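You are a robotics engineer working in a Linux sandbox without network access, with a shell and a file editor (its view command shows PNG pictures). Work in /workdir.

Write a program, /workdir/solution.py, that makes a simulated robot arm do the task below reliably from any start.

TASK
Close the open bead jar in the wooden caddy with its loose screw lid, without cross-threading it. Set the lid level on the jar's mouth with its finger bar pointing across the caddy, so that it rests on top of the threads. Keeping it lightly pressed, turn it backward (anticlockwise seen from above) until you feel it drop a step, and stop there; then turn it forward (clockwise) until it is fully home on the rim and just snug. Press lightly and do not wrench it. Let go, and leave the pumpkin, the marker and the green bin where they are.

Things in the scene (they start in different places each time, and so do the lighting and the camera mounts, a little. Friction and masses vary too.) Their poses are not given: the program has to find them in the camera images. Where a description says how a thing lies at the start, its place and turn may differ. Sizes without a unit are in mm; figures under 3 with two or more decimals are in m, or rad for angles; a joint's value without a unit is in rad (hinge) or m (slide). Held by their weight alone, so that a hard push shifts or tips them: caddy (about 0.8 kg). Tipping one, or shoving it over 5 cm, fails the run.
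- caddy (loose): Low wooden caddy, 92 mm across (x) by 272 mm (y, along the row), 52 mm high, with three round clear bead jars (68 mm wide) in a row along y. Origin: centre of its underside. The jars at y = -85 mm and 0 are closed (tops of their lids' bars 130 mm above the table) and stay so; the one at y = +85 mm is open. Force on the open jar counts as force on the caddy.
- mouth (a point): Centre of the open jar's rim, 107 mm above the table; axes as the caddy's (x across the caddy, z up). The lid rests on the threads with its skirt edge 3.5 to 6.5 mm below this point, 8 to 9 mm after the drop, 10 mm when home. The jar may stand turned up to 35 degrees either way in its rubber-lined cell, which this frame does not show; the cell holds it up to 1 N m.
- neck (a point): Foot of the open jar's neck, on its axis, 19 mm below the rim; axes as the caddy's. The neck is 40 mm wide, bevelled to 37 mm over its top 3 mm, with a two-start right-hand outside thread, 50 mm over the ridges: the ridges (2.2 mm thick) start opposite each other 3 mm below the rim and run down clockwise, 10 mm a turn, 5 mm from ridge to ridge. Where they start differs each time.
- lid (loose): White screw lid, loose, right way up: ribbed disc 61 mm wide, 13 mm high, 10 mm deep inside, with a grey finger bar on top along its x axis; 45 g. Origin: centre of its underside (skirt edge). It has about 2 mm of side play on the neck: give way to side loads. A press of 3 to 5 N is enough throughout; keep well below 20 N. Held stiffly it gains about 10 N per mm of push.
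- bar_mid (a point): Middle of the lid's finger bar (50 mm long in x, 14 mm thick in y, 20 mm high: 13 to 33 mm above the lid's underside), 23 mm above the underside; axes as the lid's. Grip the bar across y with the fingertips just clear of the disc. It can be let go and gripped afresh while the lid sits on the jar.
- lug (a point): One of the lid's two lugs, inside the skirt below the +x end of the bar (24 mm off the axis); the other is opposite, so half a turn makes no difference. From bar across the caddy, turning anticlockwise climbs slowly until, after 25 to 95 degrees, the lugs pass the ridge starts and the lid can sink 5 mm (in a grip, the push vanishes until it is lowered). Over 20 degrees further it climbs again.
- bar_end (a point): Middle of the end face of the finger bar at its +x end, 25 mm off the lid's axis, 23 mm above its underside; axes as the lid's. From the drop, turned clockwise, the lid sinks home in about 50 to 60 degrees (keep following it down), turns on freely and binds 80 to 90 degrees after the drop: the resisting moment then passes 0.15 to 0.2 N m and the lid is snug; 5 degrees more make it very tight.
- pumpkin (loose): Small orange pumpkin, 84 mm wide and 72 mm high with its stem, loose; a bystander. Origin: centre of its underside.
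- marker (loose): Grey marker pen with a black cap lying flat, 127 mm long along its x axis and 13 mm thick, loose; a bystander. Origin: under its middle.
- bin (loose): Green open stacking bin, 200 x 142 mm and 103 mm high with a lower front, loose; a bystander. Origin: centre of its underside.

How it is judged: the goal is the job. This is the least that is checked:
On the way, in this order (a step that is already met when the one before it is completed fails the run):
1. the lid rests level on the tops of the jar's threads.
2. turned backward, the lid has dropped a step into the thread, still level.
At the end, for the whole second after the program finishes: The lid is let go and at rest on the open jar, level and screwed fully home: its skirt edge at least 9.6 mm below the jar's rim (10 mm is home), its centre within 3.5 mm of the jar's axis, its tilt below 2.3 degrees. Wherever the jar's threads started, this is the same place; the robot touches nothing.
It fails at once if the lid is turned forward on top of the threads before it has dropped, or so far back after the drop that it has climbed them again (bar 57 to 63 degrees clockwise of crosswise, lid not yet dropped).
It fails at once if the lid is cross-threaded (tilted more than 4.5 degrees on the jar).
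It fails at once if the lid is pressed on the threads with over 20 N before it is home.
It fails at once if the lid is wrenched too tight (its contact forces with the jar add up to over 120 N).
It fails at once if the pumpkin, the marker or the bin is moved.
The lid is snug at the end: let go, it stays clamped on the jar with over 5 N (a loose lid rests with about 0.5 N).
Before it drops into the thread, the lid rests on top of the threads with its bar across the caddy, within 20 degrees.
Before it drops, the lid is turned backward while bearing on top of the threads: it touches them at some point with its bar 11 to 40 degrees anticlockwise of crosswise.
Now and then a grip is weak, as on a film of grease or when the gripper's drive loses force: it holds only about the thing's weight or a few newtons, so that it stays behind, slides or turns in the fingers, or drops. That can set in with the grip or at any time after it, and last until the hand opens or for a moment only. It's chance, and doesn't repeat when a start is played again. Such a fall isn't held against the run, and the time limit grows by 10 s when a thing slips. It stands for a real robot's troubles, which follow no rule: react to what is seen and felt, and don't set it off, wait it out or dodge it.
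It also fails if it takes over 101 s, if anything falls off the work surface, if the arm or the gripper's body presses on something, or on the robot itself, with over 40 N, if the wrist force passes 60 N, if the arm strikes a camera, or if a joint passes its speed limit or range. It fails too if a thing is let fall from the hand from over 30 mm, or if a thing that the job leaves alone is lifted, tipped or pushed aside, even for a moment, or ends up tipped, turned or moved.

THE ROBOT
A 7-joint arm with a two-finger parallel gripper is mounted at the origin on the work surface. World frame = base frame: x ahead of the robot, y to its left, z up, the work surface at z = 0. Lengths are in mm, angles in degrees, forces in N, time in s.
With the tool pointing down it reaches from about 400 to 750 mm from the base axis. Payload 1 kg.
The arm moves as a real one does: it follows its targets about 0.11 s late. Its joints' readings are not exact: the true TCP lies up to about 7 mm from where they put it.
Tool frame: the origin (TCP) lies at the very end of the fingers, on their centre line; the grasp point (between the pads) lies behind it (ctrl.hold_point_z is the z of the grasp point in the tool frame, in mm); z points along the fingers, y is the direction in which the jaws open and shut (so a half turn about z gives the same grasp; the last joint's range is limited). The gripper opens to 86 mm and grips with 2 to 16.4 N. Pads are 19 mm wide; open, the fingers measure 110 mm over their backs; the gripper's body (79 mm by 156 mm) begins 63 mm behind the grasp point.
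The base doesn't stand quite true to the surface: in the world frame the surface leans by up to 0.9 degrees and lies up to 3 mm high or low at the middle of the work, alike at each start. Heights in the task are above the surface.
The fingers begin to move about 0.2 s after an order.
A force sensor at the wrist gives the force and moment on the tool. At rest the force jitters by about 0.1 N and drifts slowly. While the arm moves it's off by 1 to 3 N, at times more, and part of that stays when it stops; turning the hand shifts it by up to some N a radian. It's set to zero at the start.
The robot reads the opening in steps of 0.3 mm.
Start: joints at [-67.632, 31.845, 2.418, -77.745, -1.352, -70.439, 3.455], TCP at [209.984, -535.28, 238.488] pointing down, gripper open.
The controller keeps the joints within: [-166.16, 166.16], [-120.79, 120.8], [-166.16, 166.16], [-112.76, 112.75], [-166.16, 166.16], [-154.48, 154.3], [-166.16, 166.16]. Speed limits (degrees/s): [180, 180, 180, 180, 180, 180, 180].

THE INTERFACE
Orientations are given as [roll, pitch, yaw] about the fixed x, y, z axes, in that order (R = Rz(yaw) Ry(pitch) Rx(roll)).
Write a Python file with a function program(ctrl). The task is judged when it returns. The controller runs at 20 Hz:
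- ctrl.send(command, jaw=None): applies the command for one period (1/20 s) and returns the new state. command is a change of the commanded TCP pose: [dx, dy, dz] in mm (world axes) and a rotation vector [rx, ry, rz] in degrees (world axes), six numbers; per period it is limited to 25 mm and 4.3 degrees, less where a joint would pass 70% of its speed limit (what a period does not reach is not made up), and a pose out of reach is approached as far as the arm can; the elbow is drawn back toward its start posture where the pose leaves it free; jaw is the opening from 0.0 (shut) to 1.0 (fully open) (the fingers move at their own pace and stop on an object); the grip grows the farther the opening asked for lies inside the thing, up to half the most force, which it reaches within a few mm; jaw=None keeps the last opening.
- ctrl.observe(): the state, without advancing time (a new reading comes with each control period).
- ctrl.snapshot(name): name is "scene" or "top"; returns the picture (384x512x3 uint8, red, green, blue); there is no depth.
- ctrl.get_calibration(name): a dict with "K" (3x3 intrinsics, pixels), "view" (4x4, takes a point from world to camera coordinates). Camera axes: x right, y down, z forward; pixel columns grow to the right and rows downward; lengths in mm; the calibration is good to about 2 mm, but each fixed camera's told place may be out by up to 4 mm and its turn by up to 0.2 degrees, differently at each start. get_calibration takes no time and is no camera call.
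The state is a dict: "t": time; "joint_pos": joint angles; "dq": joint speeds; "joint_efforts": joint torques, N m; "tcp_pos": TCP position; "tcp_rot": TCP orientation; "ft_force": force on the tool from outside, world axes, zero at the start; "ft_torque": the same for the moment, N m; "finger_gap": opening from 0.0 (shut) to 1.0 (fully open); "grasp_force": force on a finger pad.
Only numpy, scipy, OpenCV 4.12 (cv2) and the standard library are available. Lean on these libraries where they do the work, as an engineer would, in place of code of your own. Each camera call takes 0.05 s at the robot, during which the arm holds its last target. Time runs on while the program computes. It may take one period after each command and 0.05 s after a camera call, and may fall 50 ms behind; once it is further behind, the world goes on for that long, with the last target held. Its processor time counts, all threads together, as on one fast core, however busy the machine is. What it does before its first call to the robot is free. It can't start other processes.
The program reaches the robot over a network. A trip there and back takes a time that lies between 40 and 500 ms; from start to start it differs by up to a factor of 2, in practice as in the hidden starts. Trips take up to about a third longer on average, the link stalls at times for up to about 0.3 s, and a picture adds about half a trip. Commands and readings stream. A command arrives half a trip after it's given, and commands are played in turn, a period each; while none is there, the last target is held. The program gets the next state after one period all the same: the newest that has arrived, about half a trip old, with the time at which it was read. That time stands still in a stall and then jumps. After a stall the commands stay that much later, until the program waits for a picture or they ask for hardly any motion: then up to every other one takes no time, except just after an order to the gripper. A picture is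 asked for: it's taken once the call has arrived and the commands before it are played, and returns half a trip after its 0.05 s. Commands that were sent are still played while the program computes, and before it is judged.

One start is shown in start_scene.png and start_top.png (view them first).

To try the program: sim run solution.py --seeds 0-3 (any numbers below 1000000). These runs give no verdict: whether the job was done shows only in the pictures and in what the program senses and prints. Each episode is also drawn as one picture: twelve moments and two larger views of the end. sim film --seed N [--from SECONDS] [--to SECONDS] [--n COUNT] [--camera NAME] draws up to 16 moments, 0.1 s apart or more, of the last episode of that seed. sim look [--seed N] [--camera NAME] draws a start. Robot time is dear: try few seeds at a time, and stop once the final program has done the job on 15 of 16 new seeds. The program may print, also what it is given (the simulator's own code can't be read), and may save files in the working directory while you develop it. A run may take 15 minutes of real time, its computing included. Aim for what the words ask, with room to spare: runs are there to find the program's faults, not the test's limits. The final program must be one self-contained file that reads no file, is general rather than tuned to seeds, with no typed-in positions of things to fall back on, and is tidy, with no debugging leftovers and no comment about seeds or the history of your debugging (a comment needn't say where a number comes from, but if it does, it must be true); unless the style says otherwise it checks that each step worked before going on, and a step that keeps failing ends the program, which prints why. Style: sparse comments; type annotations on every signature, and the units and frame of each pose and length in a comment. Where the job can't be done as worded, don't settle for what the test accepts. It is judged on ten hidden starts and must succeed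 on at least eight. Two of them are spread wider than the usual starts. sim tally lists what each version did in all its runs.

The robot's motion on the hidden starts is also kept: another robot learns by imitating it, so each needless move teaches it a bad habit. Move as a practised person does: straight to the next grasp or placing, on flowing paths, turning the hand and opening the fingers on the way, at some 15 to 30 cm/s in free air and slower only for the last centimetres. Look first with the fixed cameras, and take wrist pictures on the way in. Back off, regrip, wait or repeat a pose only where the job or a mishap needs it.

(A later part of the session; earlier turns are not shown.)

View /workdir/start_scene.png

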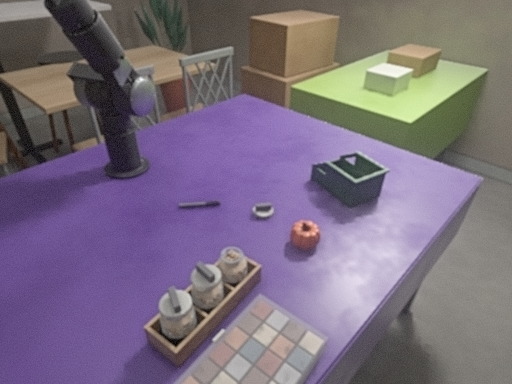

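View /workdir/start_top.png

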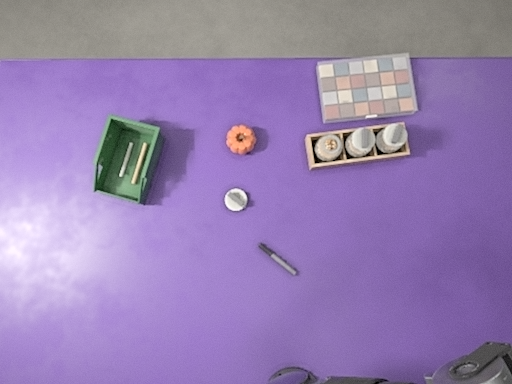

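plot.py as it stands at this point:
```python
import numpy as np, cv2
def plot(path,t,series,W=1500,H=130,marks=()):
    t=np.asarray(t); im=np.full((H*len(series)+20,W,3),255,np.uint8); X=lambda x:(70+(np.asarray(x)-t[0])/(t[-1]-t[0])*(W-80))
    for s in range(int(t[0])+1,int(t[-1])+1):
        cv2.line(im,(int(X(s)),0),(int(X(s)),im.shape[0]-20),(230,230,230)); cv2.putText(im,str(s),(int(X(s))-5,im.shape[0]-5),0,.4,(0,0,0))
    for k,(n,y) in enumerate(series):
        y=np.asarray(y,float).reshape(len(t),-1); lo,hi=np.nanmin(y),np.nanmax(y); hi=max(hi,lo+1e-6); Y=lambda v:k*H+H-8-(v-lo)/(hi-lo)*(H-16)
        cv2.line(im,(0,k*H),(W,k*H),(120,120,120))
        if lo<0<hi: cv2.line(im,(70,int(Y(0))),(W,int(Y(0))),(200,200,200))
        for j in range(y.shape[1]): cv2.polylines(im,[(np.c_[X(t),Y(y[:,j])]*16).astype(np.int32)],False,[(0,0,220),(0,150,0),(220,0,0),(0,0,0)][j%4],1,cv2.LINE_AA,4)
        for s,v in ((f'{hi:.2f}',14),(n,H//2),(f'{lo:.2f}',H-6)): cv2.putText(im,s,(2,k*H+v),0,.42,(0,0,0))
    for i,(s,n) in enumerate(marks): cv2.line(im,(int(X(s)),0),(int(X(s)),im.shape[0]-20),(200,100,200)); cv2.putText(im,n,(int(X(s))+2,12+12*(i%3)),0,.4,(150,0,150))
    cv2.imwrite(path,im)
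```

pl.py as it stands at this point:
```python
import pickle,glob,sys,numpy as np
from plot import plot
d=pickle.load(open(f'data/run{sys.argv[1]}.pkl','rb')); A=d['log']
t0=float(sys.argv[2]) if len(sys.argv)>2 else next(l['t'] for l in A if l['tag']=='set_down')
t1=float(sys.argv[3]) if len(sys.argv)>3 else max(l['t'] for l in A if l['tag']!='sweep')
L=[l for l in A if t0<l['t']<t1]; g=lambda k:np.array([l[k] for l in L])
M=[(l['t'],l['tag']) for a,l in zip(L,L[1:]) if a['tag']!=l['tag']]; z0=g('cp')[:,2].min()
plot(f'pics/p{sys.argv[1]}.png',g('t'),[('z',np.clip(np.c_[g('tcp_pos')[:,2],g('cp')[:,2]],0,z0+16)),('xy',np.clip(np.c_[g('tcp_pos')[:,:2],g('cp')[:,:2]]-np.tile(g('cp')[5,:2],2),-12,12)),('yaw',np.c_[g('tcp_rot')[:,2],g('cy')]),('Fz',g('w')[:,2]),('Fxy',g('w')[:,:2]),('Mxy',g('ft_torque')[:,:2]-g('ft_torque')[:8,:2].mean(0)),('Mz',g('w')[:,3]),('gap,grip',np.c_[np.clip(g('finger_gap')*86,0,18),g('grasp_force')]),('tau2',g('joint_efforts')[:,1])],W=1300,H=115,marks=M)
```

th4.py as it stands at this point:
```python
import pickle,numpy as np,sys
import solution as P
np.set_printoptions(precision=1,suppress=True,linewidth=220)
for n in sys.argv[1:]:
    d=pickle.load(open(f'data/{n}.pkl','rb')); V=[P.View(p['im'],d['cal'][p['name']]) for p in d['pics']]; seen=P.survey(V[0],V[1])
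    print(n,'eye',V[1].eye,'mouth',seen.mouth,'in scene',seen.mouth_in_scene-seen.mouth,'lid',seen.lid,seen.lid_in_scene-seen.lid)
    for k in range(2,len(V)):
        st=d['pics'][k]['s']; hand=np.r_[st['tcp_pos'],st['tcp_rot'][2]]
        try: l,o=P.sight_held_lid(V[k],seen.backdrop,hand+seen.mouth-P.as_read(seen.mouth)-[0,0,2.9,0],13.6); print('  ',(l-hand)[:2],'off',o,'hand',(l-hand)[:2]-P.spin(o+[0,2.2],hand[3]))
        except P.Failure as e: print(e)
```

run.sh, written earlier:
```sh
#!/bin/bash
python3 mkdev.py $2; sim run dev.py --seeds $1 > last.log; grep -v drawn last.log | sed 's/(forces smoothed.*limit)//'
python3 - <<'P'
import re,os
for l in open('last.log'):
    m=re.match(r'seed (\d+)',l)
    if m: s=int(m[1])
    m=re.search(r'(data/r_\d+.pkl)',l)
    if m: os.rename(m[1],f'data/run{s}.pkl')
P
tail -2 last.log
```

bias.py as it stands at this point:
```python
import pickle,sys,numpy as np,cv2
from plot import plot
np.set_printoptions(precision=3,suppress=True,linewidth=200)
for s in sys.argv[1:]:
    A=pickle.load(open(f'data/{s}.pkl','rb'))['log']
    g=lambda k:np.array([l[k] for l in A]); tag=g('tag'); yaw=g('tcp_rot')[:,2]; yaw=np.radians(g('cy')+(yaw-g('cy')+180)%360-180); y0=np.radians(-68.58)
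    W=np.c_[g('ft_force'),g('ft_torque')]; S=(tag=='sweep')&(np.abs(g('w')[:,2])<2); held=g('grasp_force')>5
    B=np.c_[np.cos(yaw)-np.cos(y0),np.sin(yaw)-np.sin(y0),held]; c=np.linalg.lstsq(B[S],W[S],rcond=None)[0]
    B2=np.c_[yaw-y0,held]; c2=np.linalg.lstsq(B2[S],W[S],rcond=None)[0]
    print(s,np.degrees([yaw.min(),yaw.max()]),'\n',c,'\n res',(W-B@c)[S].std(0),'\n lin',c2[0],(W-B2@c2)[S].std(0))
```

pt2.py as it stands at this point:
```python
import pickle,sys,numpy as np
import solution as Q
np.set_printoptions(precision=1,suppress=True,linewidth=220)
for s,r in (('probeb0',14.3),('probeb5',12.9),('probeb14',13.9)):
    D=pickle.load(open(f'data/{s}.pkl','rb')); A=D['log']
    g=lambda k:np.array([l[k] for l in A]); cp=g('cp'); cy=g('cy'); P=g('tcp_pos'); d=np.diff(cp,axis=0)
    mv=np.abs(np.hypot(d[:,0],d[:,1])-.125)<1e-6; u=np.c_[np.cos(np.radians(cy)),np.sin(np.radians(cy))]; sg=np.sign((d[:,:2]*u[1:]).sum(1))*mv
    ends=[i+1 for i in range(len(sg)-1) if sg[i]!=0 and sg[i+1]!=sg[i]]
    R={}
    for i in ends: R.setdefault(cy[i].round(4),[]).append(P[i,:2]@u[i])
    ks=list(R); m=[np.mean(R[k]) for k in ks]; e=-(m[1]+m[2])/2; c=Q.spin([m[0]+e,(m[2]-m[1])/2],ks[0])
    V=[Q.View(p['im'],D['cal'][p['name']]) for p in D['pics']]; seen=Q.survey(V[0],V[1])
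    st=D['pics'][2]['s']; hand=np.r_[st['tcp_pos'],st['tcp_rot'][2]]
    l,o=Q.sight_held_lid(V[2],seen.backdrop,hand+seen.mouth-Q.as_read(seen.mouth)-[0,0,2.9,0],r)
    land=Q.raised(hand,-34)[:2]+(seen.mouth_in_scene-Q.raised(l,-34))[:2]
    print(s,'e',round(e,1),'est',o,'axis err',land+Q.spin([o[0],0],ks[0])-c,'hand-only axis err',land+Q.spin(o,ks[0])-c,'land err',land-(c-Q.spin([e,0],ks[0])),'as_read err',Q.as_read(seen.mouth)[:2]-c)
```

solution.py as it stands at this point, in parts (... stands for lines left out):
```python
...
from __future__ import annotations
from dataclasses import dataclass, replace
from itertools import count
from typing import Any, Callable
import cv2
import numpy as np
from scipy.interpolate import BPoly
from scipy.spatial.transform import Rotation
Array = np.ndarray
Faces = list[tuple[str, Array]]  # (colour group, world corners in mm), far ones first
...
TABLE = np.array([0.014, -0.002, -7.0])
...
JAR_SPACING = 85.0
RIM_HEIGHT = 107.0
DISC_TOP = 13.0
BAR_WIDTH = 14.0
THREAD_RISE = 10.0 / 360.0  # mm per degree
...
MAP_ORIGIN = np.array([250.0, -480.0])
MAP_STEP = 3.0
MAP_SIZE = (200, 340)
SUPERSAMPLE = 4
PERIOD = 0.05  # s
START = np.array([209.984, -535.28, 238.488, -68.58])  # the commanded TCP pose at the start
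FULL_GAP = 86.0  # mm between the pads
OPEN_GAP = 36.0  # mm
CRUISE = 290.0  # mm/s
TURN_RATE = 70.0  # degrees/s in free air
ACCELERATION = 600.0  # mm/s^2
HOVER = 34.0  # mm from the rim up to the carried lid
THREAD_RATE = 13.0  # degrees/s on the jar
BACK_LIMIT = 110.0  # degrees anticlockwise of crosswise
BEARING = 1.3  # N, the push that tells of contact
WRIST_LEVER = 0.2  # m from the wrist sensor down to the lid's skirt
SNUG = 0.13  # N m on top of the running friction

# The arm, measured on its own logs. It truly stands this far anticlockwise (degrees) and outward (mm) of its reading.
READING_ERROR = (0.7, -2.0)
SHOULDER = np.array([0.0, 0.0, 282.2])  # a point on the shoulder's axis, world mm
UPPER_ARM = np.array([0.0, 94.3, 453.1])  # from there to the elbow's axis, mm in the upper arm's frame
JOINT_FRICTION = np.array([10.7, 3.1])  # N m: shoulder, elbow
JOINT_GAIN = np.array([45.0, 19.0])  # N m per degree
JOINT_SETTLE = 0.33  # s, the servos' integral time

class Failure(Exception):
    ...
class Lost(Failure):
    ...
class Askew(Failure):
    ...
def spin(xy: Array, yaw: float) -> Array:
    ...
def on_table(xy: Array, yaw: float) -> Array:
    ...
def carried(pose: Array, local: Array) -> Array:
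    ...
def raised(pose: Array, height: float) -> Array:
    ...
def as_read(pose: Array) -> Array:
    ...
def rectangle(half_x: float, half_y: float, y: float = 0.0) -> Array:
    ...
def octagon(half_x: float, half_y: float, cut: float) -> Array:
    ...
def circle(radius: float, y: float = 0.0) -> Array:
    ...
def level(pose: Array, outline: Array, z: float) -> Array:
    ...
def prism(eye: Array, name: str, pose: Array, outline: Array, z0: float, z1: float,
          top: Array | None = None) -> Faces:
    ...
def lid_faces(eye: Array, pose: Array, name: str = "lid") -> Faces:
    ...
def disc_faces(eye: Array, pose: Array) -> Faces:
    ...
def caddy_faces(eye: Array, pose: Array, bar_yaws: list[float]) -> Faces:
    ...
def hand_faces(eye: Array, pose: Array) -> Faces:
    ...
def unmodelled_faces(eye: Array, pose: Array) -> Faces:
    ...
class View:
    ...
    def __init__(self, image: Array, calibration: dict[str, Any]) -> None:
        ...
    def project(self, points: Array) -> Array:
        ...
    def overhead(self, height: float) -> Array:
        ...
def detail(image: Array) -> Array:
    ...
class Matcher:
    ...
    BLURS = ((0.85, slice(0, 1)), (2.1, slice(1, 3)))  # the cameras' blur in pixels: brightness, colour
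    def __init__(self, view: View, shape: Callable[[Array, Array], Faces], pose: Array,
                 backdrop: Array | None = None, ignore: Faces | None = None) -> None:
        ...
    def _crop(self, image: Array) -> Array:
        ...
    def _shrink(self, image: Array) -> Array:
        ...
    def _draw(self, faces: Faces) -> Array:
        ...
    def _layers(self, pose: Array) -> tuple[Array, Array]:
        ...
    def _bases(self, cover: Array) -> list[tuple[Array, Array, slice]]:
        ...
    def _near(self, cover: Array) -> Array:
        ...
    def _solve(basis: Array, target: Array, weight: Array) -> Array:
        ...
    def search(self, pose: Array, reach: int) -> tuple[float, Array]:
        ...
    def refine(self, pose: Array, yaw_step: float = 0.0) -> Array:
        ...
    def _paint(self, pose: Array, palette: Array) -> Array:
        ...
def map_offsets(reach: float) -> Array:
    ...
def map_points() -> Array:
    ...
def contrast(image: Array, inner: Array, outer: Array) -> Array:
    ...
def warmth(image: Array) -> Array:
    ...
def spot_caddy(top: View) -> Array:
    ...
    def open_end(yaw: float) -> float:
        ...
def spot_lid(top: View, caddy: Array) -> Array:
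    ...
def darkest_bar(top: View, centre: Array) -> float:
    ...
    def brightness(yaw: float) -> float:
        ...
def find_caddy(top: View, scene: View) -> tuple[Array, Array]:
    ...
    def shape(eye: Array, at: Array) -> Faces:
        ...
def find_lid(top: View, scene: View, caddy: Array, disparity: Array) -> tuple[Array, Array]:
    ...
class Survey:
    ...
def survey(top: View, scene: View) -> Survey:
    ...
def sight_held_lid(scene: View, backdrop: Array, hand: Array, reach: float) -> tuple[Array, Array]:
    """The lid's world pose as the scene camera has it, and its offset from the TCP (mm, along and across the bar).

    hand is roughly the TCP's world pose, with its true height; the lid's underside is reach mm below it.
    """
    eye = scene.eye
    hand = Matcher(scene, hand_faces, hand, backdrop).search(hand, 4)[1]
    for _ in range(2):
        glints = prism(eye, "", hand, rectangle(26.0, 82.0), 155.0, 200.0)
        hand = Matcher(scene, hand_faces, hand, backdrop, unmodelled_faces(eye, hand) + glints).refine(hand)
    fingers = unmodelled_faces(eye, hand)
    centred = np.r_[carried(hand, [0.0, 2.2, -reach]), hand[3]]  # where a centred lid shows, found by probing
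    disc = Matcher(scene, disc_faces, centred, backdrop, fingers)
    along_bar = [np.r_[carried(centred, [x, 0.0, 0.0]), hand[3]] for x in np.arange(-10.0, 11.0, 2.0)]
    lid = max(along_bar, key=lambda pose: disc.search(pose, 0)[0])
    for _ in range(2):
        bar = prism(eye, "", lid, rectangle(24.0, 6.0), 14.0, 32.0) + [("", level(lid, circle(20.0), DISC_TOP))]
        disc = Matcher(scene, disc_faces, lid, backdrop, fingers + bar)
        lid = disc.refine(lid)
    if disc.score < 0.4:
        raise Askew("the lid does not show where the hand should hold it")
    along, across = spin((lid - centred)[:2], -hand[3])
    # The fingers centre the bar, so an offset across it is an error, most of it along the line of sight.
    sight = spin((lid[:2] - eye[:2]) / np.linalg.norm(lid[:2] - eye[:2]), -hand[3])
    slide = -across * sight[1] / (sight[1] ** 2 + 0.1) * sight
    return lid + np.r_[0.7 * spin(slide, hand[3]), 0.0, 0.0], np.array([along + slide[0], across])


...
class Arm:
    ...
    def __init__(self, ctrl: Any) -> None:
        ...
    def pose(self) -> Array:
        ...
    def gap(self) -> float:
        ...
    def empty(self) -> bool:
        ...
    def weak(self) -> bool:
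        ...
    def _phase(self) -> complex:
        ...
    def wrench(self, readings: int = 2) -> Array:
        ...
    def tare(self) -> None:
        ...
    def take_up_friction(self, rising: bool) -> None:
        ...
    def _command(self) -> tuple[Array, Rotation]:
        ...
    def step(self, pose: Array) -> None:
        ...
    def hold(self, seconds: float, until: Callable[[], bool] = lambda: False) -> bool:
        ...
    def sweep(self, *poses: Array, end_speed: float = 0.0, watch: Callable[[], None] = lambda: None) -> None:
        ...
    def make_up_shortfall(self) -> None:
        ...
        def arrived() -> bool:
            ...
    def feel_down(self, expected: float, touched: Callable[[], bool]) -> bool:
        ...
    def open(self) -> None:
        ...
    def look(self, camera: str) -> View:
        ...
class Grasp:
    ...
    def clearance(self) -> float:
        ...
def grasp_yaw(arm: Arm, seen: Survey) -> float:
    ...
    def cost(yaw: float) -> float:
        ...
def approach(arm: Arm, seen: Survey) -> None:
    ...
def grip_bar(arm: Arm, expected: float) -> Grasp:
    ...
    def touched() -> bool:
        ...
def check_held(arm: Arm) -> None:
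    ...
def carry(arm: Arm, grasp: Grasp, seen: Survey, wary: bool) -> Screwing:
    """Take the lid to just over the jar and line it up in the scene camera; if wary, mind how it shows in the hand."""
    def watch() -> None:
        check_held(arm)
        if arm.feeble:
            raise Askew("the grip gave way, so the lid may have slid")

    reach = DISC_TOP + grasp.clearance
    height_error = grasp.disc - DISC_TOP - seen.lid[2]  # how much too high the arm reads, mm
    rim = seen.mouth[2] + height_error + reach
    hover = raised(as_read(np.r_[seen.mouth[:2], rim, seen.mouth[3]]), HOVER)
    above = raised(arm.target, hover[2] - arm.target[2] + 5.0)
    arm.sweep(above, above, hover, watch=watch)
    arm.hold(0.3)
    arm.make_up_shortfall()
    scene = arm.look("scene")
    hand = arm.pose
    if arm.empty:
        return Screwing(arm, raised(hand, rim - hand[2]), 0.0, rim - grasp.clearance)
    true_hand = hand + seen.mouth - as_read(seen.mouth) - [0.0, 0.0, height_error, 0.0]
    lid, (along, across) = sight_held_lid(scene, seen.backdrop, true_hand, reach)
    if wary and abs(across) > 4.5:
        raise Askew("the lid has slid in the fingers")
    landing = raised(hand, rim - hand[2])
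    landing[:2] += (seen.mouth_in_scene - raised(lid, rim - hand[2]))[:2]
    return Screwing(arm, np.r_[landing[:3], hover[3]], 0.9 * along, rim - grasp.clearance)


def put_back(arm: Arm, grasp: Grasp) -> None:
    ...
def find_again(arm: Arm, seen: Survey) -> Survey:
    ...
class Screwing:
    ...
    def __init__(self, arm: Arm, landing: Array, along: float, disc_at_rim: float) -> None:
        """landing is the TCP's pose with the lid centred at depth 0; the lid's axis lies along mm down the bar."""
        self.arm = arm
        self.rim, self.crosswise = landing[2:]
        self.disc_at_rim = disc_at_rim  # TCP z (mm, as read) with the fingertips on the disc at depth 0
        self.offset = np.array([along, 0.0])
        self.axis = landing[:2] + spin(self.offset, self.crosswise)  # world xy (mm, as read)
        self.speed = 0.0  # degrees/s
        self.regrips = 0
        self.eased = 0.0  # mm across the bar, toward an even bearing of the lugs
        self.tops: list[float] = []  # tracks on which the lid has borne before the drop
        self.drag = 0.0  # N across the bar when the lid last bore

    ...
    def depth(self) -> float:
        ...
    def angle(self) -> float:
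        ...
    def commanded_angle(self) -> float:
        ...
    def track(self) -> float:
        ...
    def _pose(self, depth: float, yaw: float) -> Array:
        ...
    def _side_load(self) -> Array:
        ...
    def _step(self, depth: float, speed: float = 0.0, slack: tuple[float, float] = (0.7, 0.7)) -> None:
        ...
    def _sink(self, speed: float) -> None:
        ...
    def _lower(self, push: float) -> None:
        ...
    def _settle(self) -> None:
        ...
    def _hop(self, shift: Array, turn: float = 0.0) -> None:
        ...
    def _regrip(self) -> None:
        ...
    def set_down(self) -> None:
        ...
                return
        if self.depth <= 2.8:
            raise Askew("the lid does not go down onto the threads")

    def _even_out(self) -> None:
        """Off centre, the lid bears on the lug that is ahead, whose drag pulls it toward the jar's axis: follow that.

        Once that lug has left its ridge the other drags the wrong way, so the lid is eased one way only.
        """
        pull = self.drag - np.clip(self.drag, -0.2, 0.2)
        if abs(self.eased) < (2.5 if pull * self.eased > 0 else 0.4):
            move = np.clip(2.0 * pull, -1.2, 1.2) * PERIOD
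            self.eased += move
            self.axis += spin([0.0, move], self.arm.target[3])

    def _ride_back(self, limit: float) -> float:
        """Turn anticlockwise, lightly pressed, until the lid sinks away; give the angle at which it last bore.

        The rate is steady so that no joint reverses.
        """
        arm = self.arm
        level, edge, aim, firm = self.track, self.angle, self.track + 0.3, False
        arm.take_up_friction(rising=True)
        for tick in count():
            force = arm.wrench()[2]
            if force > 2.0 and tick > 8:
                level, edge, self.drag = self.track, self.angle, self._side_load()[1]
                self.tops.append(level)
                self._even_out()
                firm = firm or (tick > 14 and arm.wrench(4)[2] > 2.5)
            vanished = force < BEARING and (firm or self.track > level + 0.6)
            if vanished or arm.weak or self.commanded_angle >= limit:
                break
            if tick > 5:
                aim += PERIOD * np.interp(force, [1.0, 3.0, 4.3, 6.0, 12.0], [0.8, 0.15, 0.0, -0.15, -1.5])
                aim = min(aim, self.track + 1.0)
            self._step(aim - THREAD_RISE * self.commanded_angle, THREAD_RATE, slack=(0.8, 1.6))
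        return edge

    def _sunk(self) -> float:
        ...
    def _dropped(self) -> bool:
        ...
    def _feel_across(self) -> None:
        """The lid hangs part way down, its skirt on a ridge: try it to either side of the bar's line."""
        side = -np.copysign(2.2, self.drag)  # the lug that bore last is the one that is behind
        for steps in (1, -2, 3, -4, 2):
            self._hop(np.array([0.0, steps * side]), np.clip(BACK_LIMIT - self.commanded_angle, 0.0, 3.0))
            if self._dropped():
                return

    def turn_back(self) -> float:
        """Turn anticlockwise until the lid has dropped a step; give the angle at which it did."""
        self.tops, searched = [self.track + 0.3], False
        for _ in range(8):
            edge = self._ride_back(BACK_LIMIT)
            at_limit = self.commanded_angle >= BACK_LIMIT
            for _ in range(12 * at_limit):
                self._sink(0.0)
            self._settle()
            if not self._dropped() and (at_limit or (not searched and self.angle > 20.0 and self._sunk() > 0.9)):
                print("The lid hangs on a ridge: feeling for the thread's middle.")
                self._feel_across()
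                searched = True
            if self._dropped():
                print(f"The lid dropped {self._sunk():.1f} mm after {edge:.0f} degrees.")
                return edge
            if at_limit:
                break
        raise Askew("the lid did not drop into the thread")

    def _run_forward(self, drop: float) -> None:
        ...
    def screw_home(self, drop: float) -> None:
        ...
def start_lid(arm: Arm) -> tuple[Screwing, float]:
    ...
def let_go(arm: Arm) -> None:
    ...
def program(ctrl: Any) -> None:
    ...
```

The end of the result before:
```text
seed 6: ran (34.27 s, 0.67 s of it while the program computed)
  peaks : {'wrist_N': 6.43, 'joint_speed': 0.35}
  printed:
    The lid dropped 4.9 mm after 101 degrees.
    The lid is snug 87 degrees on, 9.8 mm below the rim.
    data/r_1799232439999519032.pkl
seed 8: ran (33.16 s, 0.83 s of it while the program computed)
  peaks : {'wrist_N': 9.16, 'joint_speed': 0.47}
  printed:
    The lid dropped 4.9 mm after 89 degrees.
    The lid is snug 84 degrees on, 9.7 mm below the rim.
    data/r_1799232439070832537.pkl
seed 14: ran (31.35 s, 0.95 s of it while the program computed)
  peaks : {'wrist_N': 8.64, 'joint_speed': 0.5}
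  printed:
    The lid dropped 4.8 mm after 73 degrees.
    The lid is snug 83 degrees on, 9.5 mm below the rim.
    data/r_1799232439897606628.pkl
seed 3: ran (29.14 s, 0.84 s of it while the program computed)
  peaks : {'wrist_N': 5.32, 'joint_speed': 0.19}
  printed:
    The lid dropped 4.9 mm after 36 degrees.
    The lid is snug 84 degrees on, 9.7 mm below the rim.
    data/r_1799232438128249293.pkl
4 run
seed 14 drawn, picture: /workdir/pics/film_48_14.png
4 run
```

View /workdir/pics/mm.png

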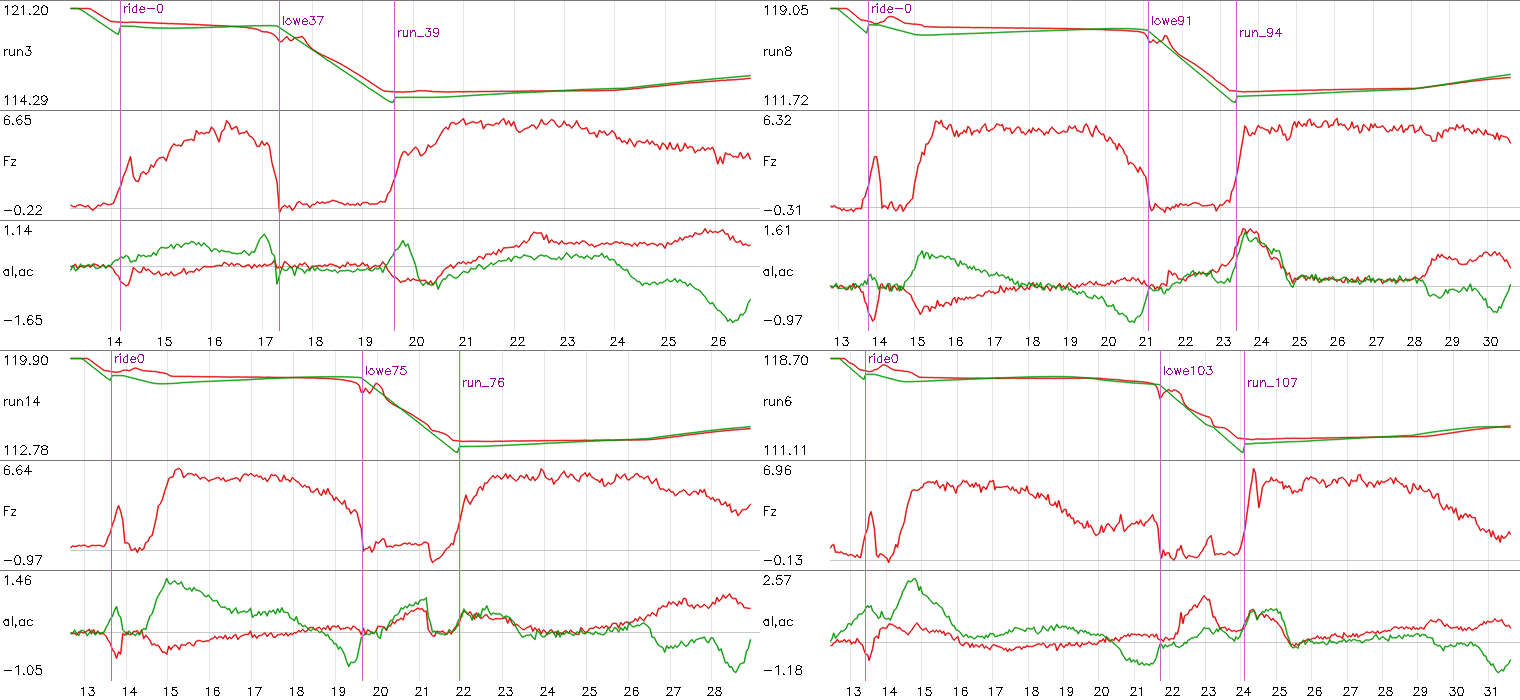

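```bash
cd /workdir && export OMP_NUM_THREADS=1; cat > en.py <<'P'
import pickle,sys,numpy as np,cv2
from plot import plot
ims=[]
for s in sys.argv[1:]:
    A=pickle.load(open(f'data/run{s}.pkl','rb'))['log']; i=max(k for k,l in enumerate(A) if l['tag']=='_run_forward'); L=A[i-70:]
    g=lambda k:np.array([l[k] for l in L]); w=g('w')
    plot('/tmp/a.png',g('t'),[('Mz '+s,w[:,3]),('Fz',w[:,2]),('side',w[:,:2]),('gap',np.c_[np.clip(g('finger_gap')*86,13,16)])],W=520,H=90,marks=[(A[i]['t'],'stop')]); ims.append(cv2.imread('/tmp/a.png'))
while len(ims)%3: ims.append(ims[0]*0)
cv2.imwrite('pics/en.png',np.vstack([np.hstack(ims[i:i+3]) for i in range(0,len(ims),3)]))
P
python3 en.py 3 6 8 14
```

View /workdir/pics/en.png

View /workdir/pics/film_48_14.png

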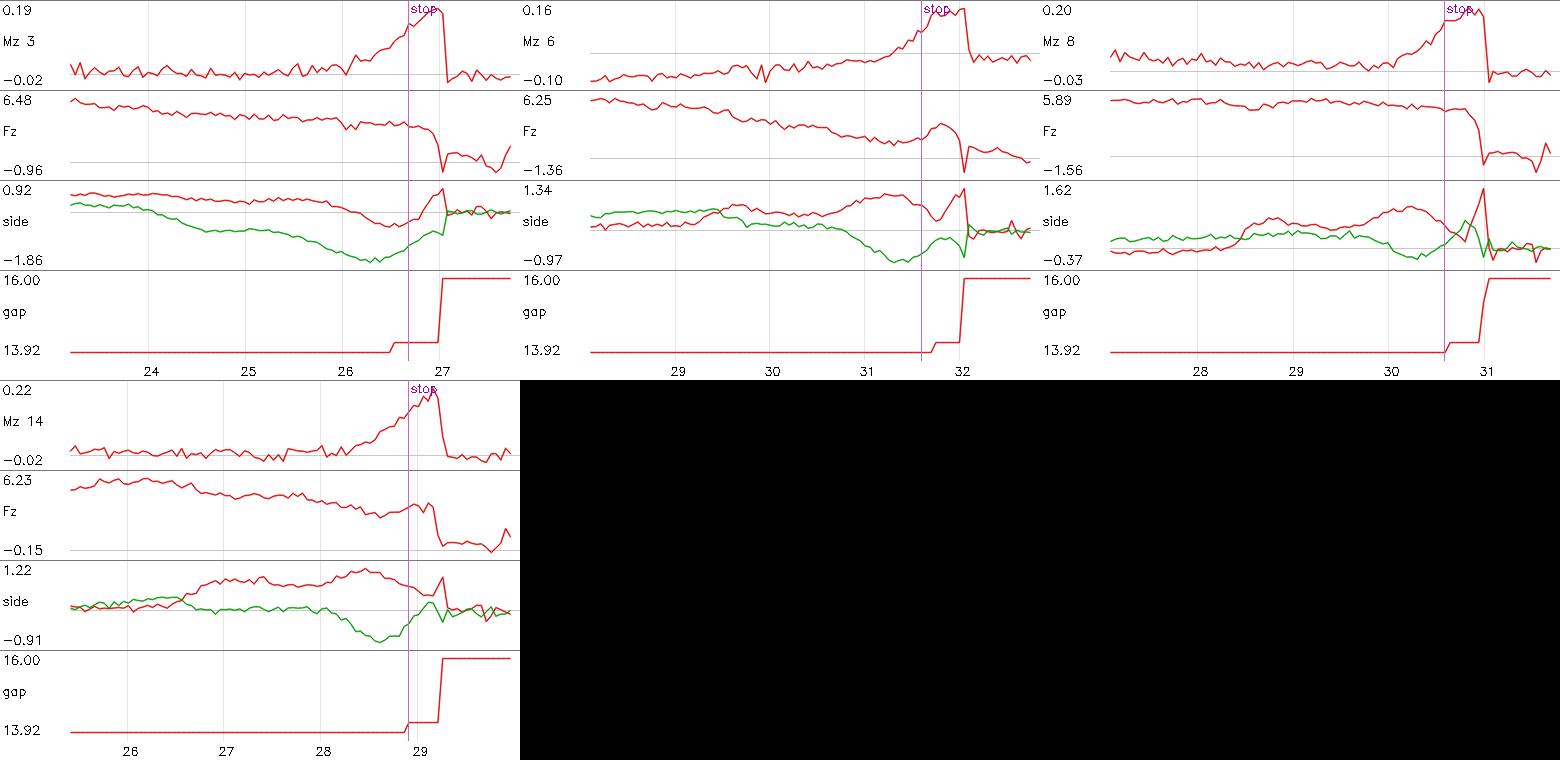

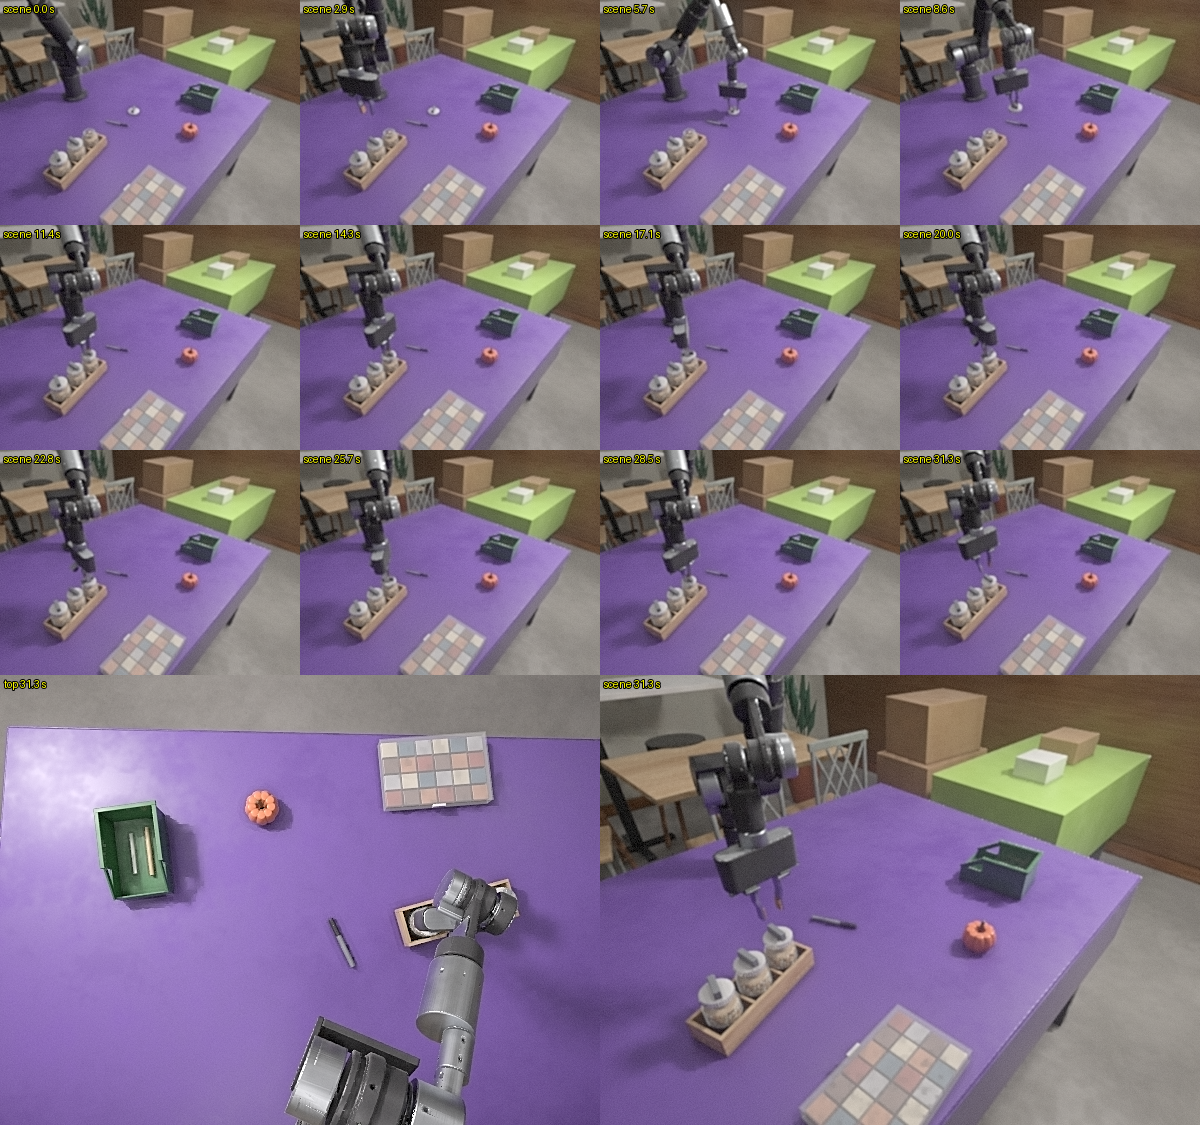

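```bash
cd /workdir && export OMP_NUM_THREADS=1; cat > x_inj0.py <<'P'

MODE='@@'
_st=Arm.step; _n={}
def step(self,pose):
    import sys
    f=sys._getframe(1); names=[]
    while f: names.append(f.f_code.co_name); f=f.f_back
    for k in ('_ride_back','_run_forward','carry'):
        if k in names: _n[k]=_n.get(k,0)+1
    keep=self.opening
    if MODE=='stay' and 'carry' in names and _n['carry']<12: self.opening=17.
    if MODE=='drop' and 'carry' in names and 18<_n['carry']<28: self.opening=20.
    _st(self,pose); self.opening=keep
    if (MODE=='back' and '_ride_back' in names and _n['_ride_back']==30) or (MODE=='back' and '_run_forward' in names and _n['_run_forward']==50): _n['w']=1
    if 'open' in names: _n['w']=0
    if _n.get('w'): self.feeble=9
Arm.step=step
P
for m in "back 20" "stay 21" "drop 22"; do set -- $m; sed "s/@@/$1/" x_inj0.py > x_inj.py; ./run.sh $2 x_inj.py; done
```

```text
seed 20: ran (44.57 s, 0.75 s of it while the program computed)
  peaks : {'wrist_N': 8.13, 'joint_speed': 0.53}
  printed:
    The grip is weak: gripping the lid afresh on the jar.
    The lid hangs on a ridge: feeling for the thread's middle.
    The lid dropped 4.3 mm after 92 degrees.
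    The grip is weak: gripping the lid afresh on the jar.
    The lid is snug 111 degrees on, 9.5 mm below the rim.
    data/r_1799232531722889914.pkl
1 run
seed 20 drawn, picture: /workdir/pics/film_49_20.png
1 run
seed 21: ran (40.53 s, 0.71 s of it while the program computed)
  peaks : {'wrist_N': 6.6, 'joint_speed': 0.29}
  printed:
    Putting the lid back: the grip gave way, so the lid may have slid.
    Looking for the lid: the lid has left the fingers.
    Putting the lid back: the grip gave way, so the lid may have slid.
    Looking for the lid: the lid has left the fingers.
    The lid dropped 4.7 mm after 74 degrees.
    The lid is snug 84 degrees on, 10.0 mm below the rim.
    data/r_1799232560661017000.pkl
1 run
seed 21 drawn, picture: /workdir/pics/film_50_21.png
1 run
seed 22: ran (45.02 s, 1.49 s of it while the program computed)
  peaks : {'wrist_N': 10.43, 'joint_speed': 0.4}
  printed:
    Putting the lid back: the grip gave way, so the lid may have slid.
    Looking for the lid: the lid has left the fingers.
    The lid dropped 4.9 mm after 61 degrees.
    The lid is snug 83 degrees on, 9.9 mm below the rim.
    data/r_1799232595081063148.pkl
1 run
seed 22 drawn, picture: /workdir/pics/film_51_22.png
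1 run
```

```bash
cd /workdir && export OMP_NUM_THREADS=1; python3 pl.py 20
```

View /workdir/pics/p20.png

View /workdir/pics/film_51_22.png

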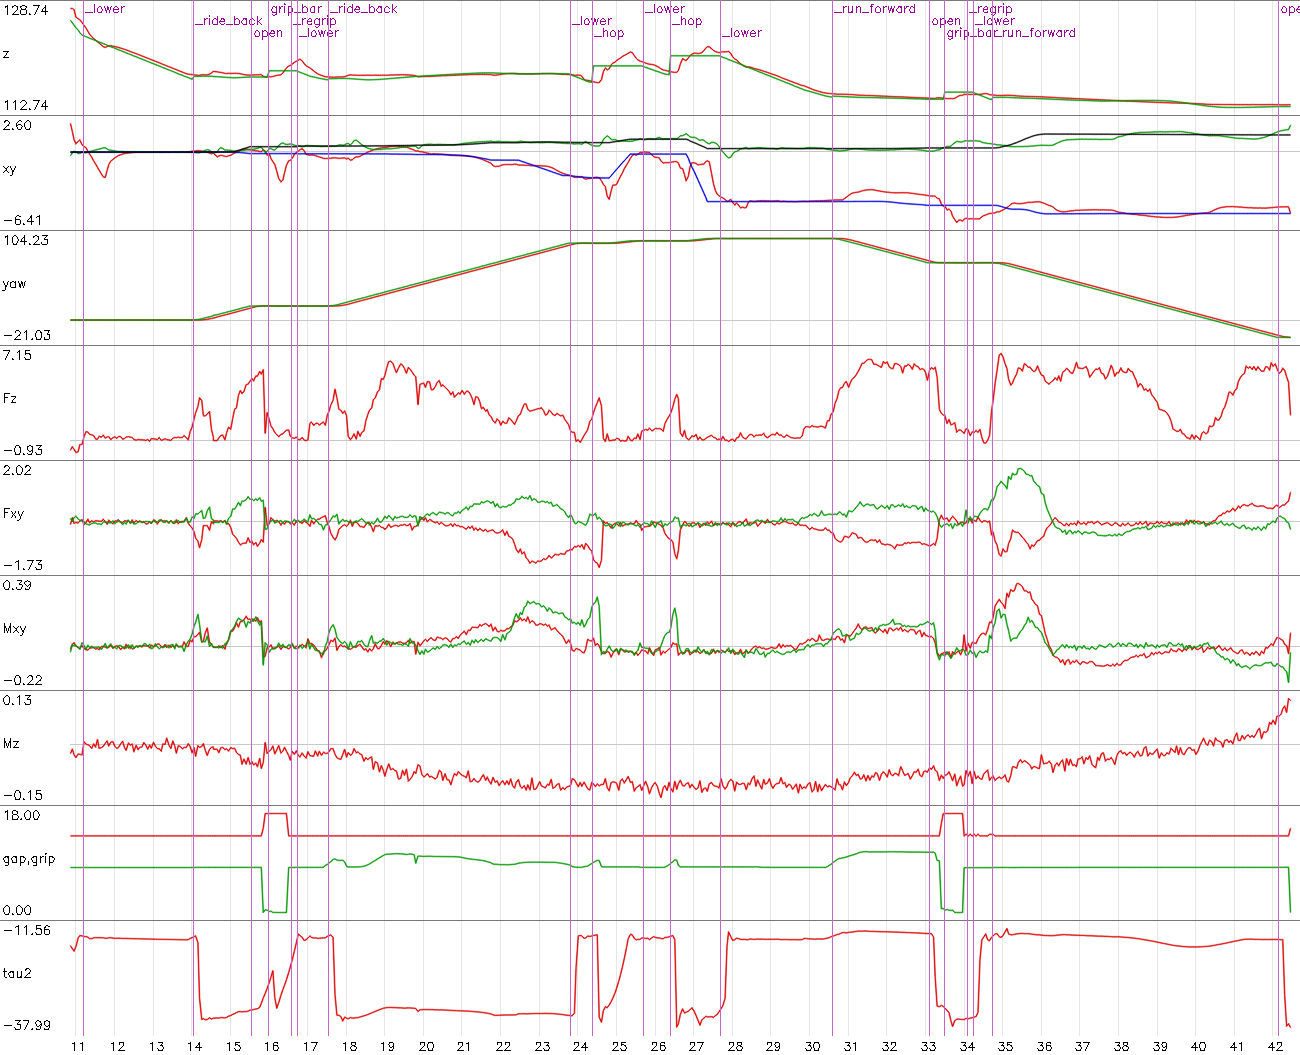

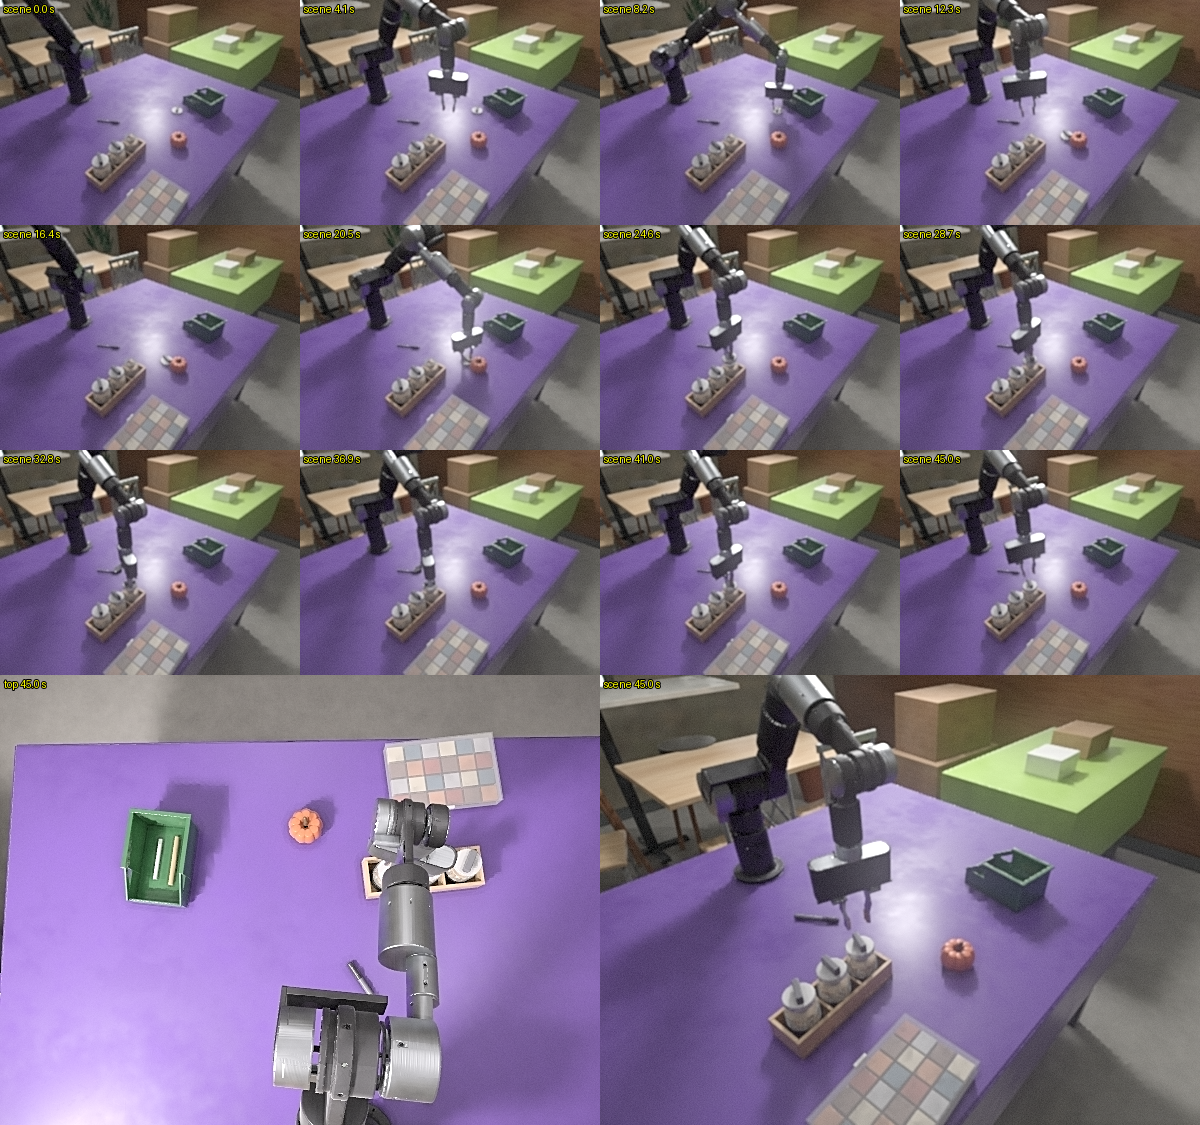

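```bash
cd /workdir && export OMP_NUM_THREADS=1; python3 th4.py run20 run21 run22; python3 - <<'P'
s=open('solution.py').read()
def rep(a,b):
    global s
    assert s.count(a)==1,(s.count(a),a); s=s.replace(a,b)
def between(a,b,new):
    global s
    i=s.index(a); j=s.index(b,i); s=s[:i]+new+s[j:]
rep("(2.5 if pull","(4.5 if pull")
between("        level, edge, aim, firm","            if vanished or",'''        edge, aim, firm, tracks = self.angle, self.track + 0.3, False, [self.track]
        arm.take_up_friction(rising=True)
        for tick in count():
            force, below = arm.wrench()[2], self.track - np.median(tracks)
            if force > 2.0 and tick > 8:
                tracks.append(self.track)
                edge, self.drag = (self.angle if below < 0.8 else edge), self._side_load()[1]
                firm = firm or (tick > 14 and arm.wrench(4)[2] > 2.5)
                self._even_out()
            vanished = below > 1.4 or (force < BEARING and (firm or below > 0.7))
''')
rep('''slack=(0.8, 1.6))
        return edge''','''slack=(0.8, 1.6))
        self.tops += tracks
        return edge''')
rep("give the angle at which it last bore.","give the angle at which it last rode high.")
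rep("-np.copysign(2.2, self.drag)  # the lug that bore last is the one that is behind","np.copysign(2.2, self.eased - 0.5 * self.drag)  # on the way it was eased, or against the last lug's drag")
rep("self.tops, searched = [self.track + 0.3], False","searched = False")
rep("< 112.0:","< 118.0:")
open('solution.py','w').write(s)
P
python3 tg.py 160
```

```text
run20 eye [1084.3 -484.3  713.7] mouth [440.5 -91.8 106.3   1.1] in scene [ 2.   0.8  0.  -0.2] lid [411.3 240.3  -1.8  77.9] [ 0.9 -0.1  0.   0.1]
   [-2.4  4.7] off [ 0.  -1.3] hand [-2.4  3.8]
run21 eye [1073.4 -488.2  712.1] mouth [605.4 -30.2 108.5 -18.9] in scene [-4.4 -1.5 -0.   0.1] lid [605.9 168.8   1.2 -35.8] [-4.7 -2.3  0.  -5. ]
   [-9.2 14.7] off [-8.   2.2] hand [-5.3  6.5]
   [-8.9 14.3] off [-7.8  1.7] hand [-5.1  6.5]
   [-10.5  13.8] off [-4.8  2.2] hand [-7.4  8.1]
run22 eye [1085.1 -454.4  707.5] mouth [594.9 -76.7 108.5   6.9] in scene [-0.8  2.6 -0.   0.1] lid [557.4 316.    0.2 -59.5] [-0.9  0.8  0.   2. ]
   [ 1.6 -7.6] off [-7.9  4. ] hand [  6.4 -16.3]
the lid does not show where the hand should hold it
the lid does not show where the hand should hold it
   [-2.1  8.9] off [-0.3 -0.8] hand [-1.6  7.5]
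back: max med off% | over derr ac tilt side hops rides | fwd max min past | times
mean [ 6.4  5.   2.5 11.2  2.1  1.5  0.5  1.5  0.5  1.1  5.6  3.3  8.7  9.4  8. ]
max  [15.5  8.4 32.9 33.9 14.6  5.5  1.3  7.3  4.   3.  10.6  4.5 12.3 20.6  9.7]
min  [ 5.1  3.1  0.   1.4 -3.3  0.   0.1  0.2  0.   1.   5.   0.   4.6  5.1  7. ]
```

```bash
cd /workdir && export OMP_NUM_THREADS=1; cat > ax.py <<'P'
import pickle,sys,numpy as np
import solution as Q
np.set_printoptions(precision=1,suppress=True,linewidth=220)
for s in sys.argv[1:]:
    D=pickle.load(open(f'data/{s}.pkl','rb')); A=D['log']
    V=[Q.View(p['im'],D['cal'][p['name']]) for p in D['pics']]; seen=Q.survey(V[0],V[1])
    st=D['pics'][-1]['s']; hand=np.r_[st['tcp_pos'],st['tcp_rot'][2]]
    l,o=Q.sight_held_lid(V[-1],seen.backdrop,hand+seen.mouth-Q.as_read(seen.mouth)-[0,0,2.9,0],13.7)
    land=Q.raised(hand,-34)[:2]+(seen.mouth_in_scene-Q.raised(l,-34))[:2]; ax=land+Q.spin([.9*o[0],0],hand[3])
    F=[a for a in A if a['tag']=='_run_forward'][20:]; P=np.array([a['tcp_pos'][:2] for a in F]); y=np.radians([a['tcp_rot'][2] for a in F]); w=np.array([a['w'][:2] for a in F])
    P=P+2*np.clip(w,-1,1); n=len(P); M=np.zeros((2*n+1,3)); M[:n,0]=M[n:-1,1]=1; M[:n,2]=-np.cos(y); M[n:-1,2]=-np.sin(y); M[-1,2]=3
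    c=np.linalg.lstsq(M,np.r_[P[:,0],P[:,1],3*o[0]],rcond=None)[0]
    print(s,'off',o,'e fit',c[2].round(1),'axis err',ax-c[:2],'as_read err',Q.as_read(seen.mouth)[:2]-c[:2],'mouth',seen.mouth)
P
python3 ax.py run3 run6 run8 run14 run20 run21 run22; sed 's/(4.5 if pull/(2.5 if pull/' solution.py > /tmp/solution.py; cp tg.py fake2.py kin.py plot.py /tmp; (cd /tmp; python3 tg.py 160;  sed 's/below > 1.4 or/below > 9.4 or/' /workdir/solution.py > solution.py; python3 tg.py 160)
```

```text
run3 off [ 5.2 -0.9] e fit 2.7 axis err [ 1.7 -1.7] as_read err [ 1.7 -5.8] mouth [ 552.3 -118.6  107.9    3.7]
run6 off [ 1.8 -0.6] e fit 0.6 axis err [ 1.8 -4.3] as_read err [-0.2 -3.5] mouth [474.  -89.6 106.8  -5.6]
run8 off [-2.1 -4.4] e fit -3.0 axis err [ 1.6 -1.4] as_read err [ 3.6 -3.3] mouth [503.   25.8 107.   13.1]
run14 off [ 5.4 -0.8] e fit 4.2 axis err [ 1.3 -1.4] as_read err [-2.1 -0.3] mouth [ 474.1 -185.4  107.    16.6]
run20 off [-0.1 -1.3] e fit -0.4 axis err [ 5.9 -1.2] as_read err [ 2.3 -3.2] mouth [440.5 -91.8 106.3   1.1]
run21 off [-4.8  2.3] e fit -1.1 axis err [ 3.8 -4.3] as_read err [3.4 2.1] mouth [605.4 -30.2 108.5 -18.9]
run22 off [-0.4 -0.8] e fit -0.6 axis err [-0.  -1.1] as_read err [-0.1 -2.4] mouth [594.9 -76.7 108.5   6.9]
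back: max med off% | over derr ac tilt side hops rides | fwd max min past | times
mean [ 6.4  5.   2.5 11.2  2.1  1.5  0.5  1.5  0.5  1.1  5.6  3.3  8.7  9.4  8. ]
max  [15.5  8.4 32.9 33.9 18.5  6.7  1.3  7.3  4.   3.  10.6  4.5 12.3 21.3  9.7]
min  [ 5.1  3.1  0.   1.4 -3.3  0.   0.1  0.2  0.   1.   5.   0.   4.6  5.1  7. ]
back: max med off% | over derr ac tilt side hops rides | fwd max min past | times
mean [ 6.4  5.   2.5 11.2  2.1  1.5  0.5  1.5  0.5  1.1  5.6  3.3  8.7  9.4  8. ]
max  [15.5  8.4 32.9 33.9 14.6  5.5  1.3  7.3  4.   3.  10.6  4.5 12.3 20.6  9.7]
min  [ 5.1  3.1  0.   1.4 -3.3  0.   0.1  0.2  0.   1.   5.   0.   4.6  5.1  7. ]
```

```bash
cd /workdir && export OMP_NUM_THREADS=1; cd /tmp; for r in "-self.drag" "self.drag" "self.eased" "self.eased + self.drag"; do echo $r; sed "s/self.eased - 0.5 \* self.drag/$r/" /workdir/solution.py > solution.py; python3 tg.py 160 | grep -v min; done
```

```text
-self.drag
mean [ 6.4  5.   2.5 10.8  2.1  1.5  0.5  1.5  0.3  1.1  5.6  3.3  8.7  9.1  7.9]
max  [15.5  8.4 32.9 33.9 14.6  5.5  1.3  3.5  3.   3.  10.1  4.5 12.3 20.6  9.7]
self.drag
mean [ 6.4  5.   2.5 11.5  2.1  1.5  0.5  1.5  0.6  1.1  5.6  3.3  8.7  9.6  8. ]
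max  [15.5  8.4 32.9 33.9 14.6  5.5  1.3  7.3  4.   3.  10.6  4.5 12.3 20.8  9.7]
self.eased
mean [ 6.4  5.   2.5 11.2  2.1  1.5  0.5  1.5  0.5  1.1  5.6  3.3  8.8  9.4  8. ]
max  [15.5  8.4 32.9 33.9 14.6  5.5  1.3  7.3  4.   3.  10.6  4.5 12.3 20.6  9.7]
self.eased + self.drag
mean [ 6.4  5.   2.5 11.3  2.1  1.5  0.5  1.5  0.5  1.1  5.6  3.3  8.8  9.5  8. ]
max  [15.5  8.4 32.9 33.9 14.6  5.5  1.3  7.3  4.   3.  10.6  4.5 12.3 20.6  9.7]
```

```bash
cd /workdir && export OMP_NUM_THREADS=1; python3 - <<'P'
s=open('solution.py').read()
def rep(a,b):
    global s
    assert s.count(a)==1,(s.count(a),a); s=s.replace(a,b)
def between(a,b,new):
    global s
    i=s.index(a); j=s.index(b,i); s=s[:i]+new+s[j:]
between("        Once that lug has left","    def _ride_back",'''        Once that lug has left its ridge the other drags the wrong way, so a drag that has just reversed is ignored.
        """
        self.drag = self._side_load()[1]
        self.lasting_drag += (self.drag - self.lasting_drag) * PERIOD / 1.5
        if self.drag * self.lasting_drag >= 0.0:
            speed = np.clip(2.0 * (self.drag - np.clip(self.drag, -0.2, 0.2)), -1.2, 1.2)  # mm/s
            self.axis += spin([0.0, speed * PERIOD], self.arm.target[3])

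''')
rep("        self.eased = 0.0  # mm across the bar, toward an even bearing of the lugs\n","")
rep("last bore\n","last bore\n        self.lasting_drag = 0.0  # the same, smoothed\n")
rep("edge, self.drag = (self.angle if below < 0.8 else edge), self._side_load()[1]","edge = self.angle if below < 0.8 else edge")
rep("np.copysign(2.2, self.eased - 0.5 * self.drag)  # on the way it was eased, or against the last lug's drag","-np.copysign(2.2, self.drag)  # the lug that bore last is the one that is behind")
rep("[0.0, 2.2, -reach]), hand[3]]  # where a centred lid shows, found by probing","[1.0, 2.2, -reach]), hand[3]]  # where a centred lid shows, found by touch")
rep("[:2]\n    return Screwing(arm, np.r_[landing","[:2] + LANDING_TRIM\n    return Screwing(arm, np.r_[landing")
rep("\n# The arm, measured","LANDING_TRIM = np.array([-0.5, 1.4])  # world mm from where the scene camera has the jar's axis to where it is felt\n\n# The arm, measured")
open('solution.py','w').write(s)
P
python3 tg.py 160; cd /tmp;  sed "s/PERIOD \/ 1.5/PERIOD \/ 3/" /workdir/solution.py > solution.py; python3 tg.py 160 | grep -v min;  sed "s/2.0 \* (self.drag - np.clip(self.drag, -0.2, 0.2)), -1.2, 1.2/3.0 * (self.drag - np.clip(self.drag, -0.15, 0.15)), -1.6, 1.6/" /workdir/solution.py > solution.py; python3 tg.py 160 | grep -v min
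```

```text
back: max med off% | over derr ac tilt side hops rides | fwd max min past | times
mean [ 6.4  5.   2.5 10.9  2.1  1.5  0.5  1.5  0.3  1.1  5.6  3.3  8.8  9.1  8. ]
max  [15.5  8.4 32.9 33.9 14.6  5.5  1.3  7.1  3.   3.  10.2  4.5 12.3 20.6  9.7]
min  [ 5.1  3.1  0.   3.6 -3.3  0.   0.1  0.2  0.   1.   5.  -3.4  4.6  5.1  7.1]
mean [ 6.4  5.   2.5 10.7  2.   1.5  0.5  1.5  0.3  1.1  5.6  3.3  8.8  9.1  7.9]
max  [15.5  8.4 32.9 33.9 14.6  5.5  1.3  5.7  3.   3.  10.2  4.5 12.3 20.6  9.7]
mean [ 6.4  5.   2.5 10.8  2.1  1.3  0.5  1.5  0.3  1.1  5.7  3.3  8.8  9.2  8. ]
max  [15.5  8.4 32.9 33.9 15.3  5.1  1.1  4.4  3.   3.  10.5  4.2 12.2 20.4  9.7]
```

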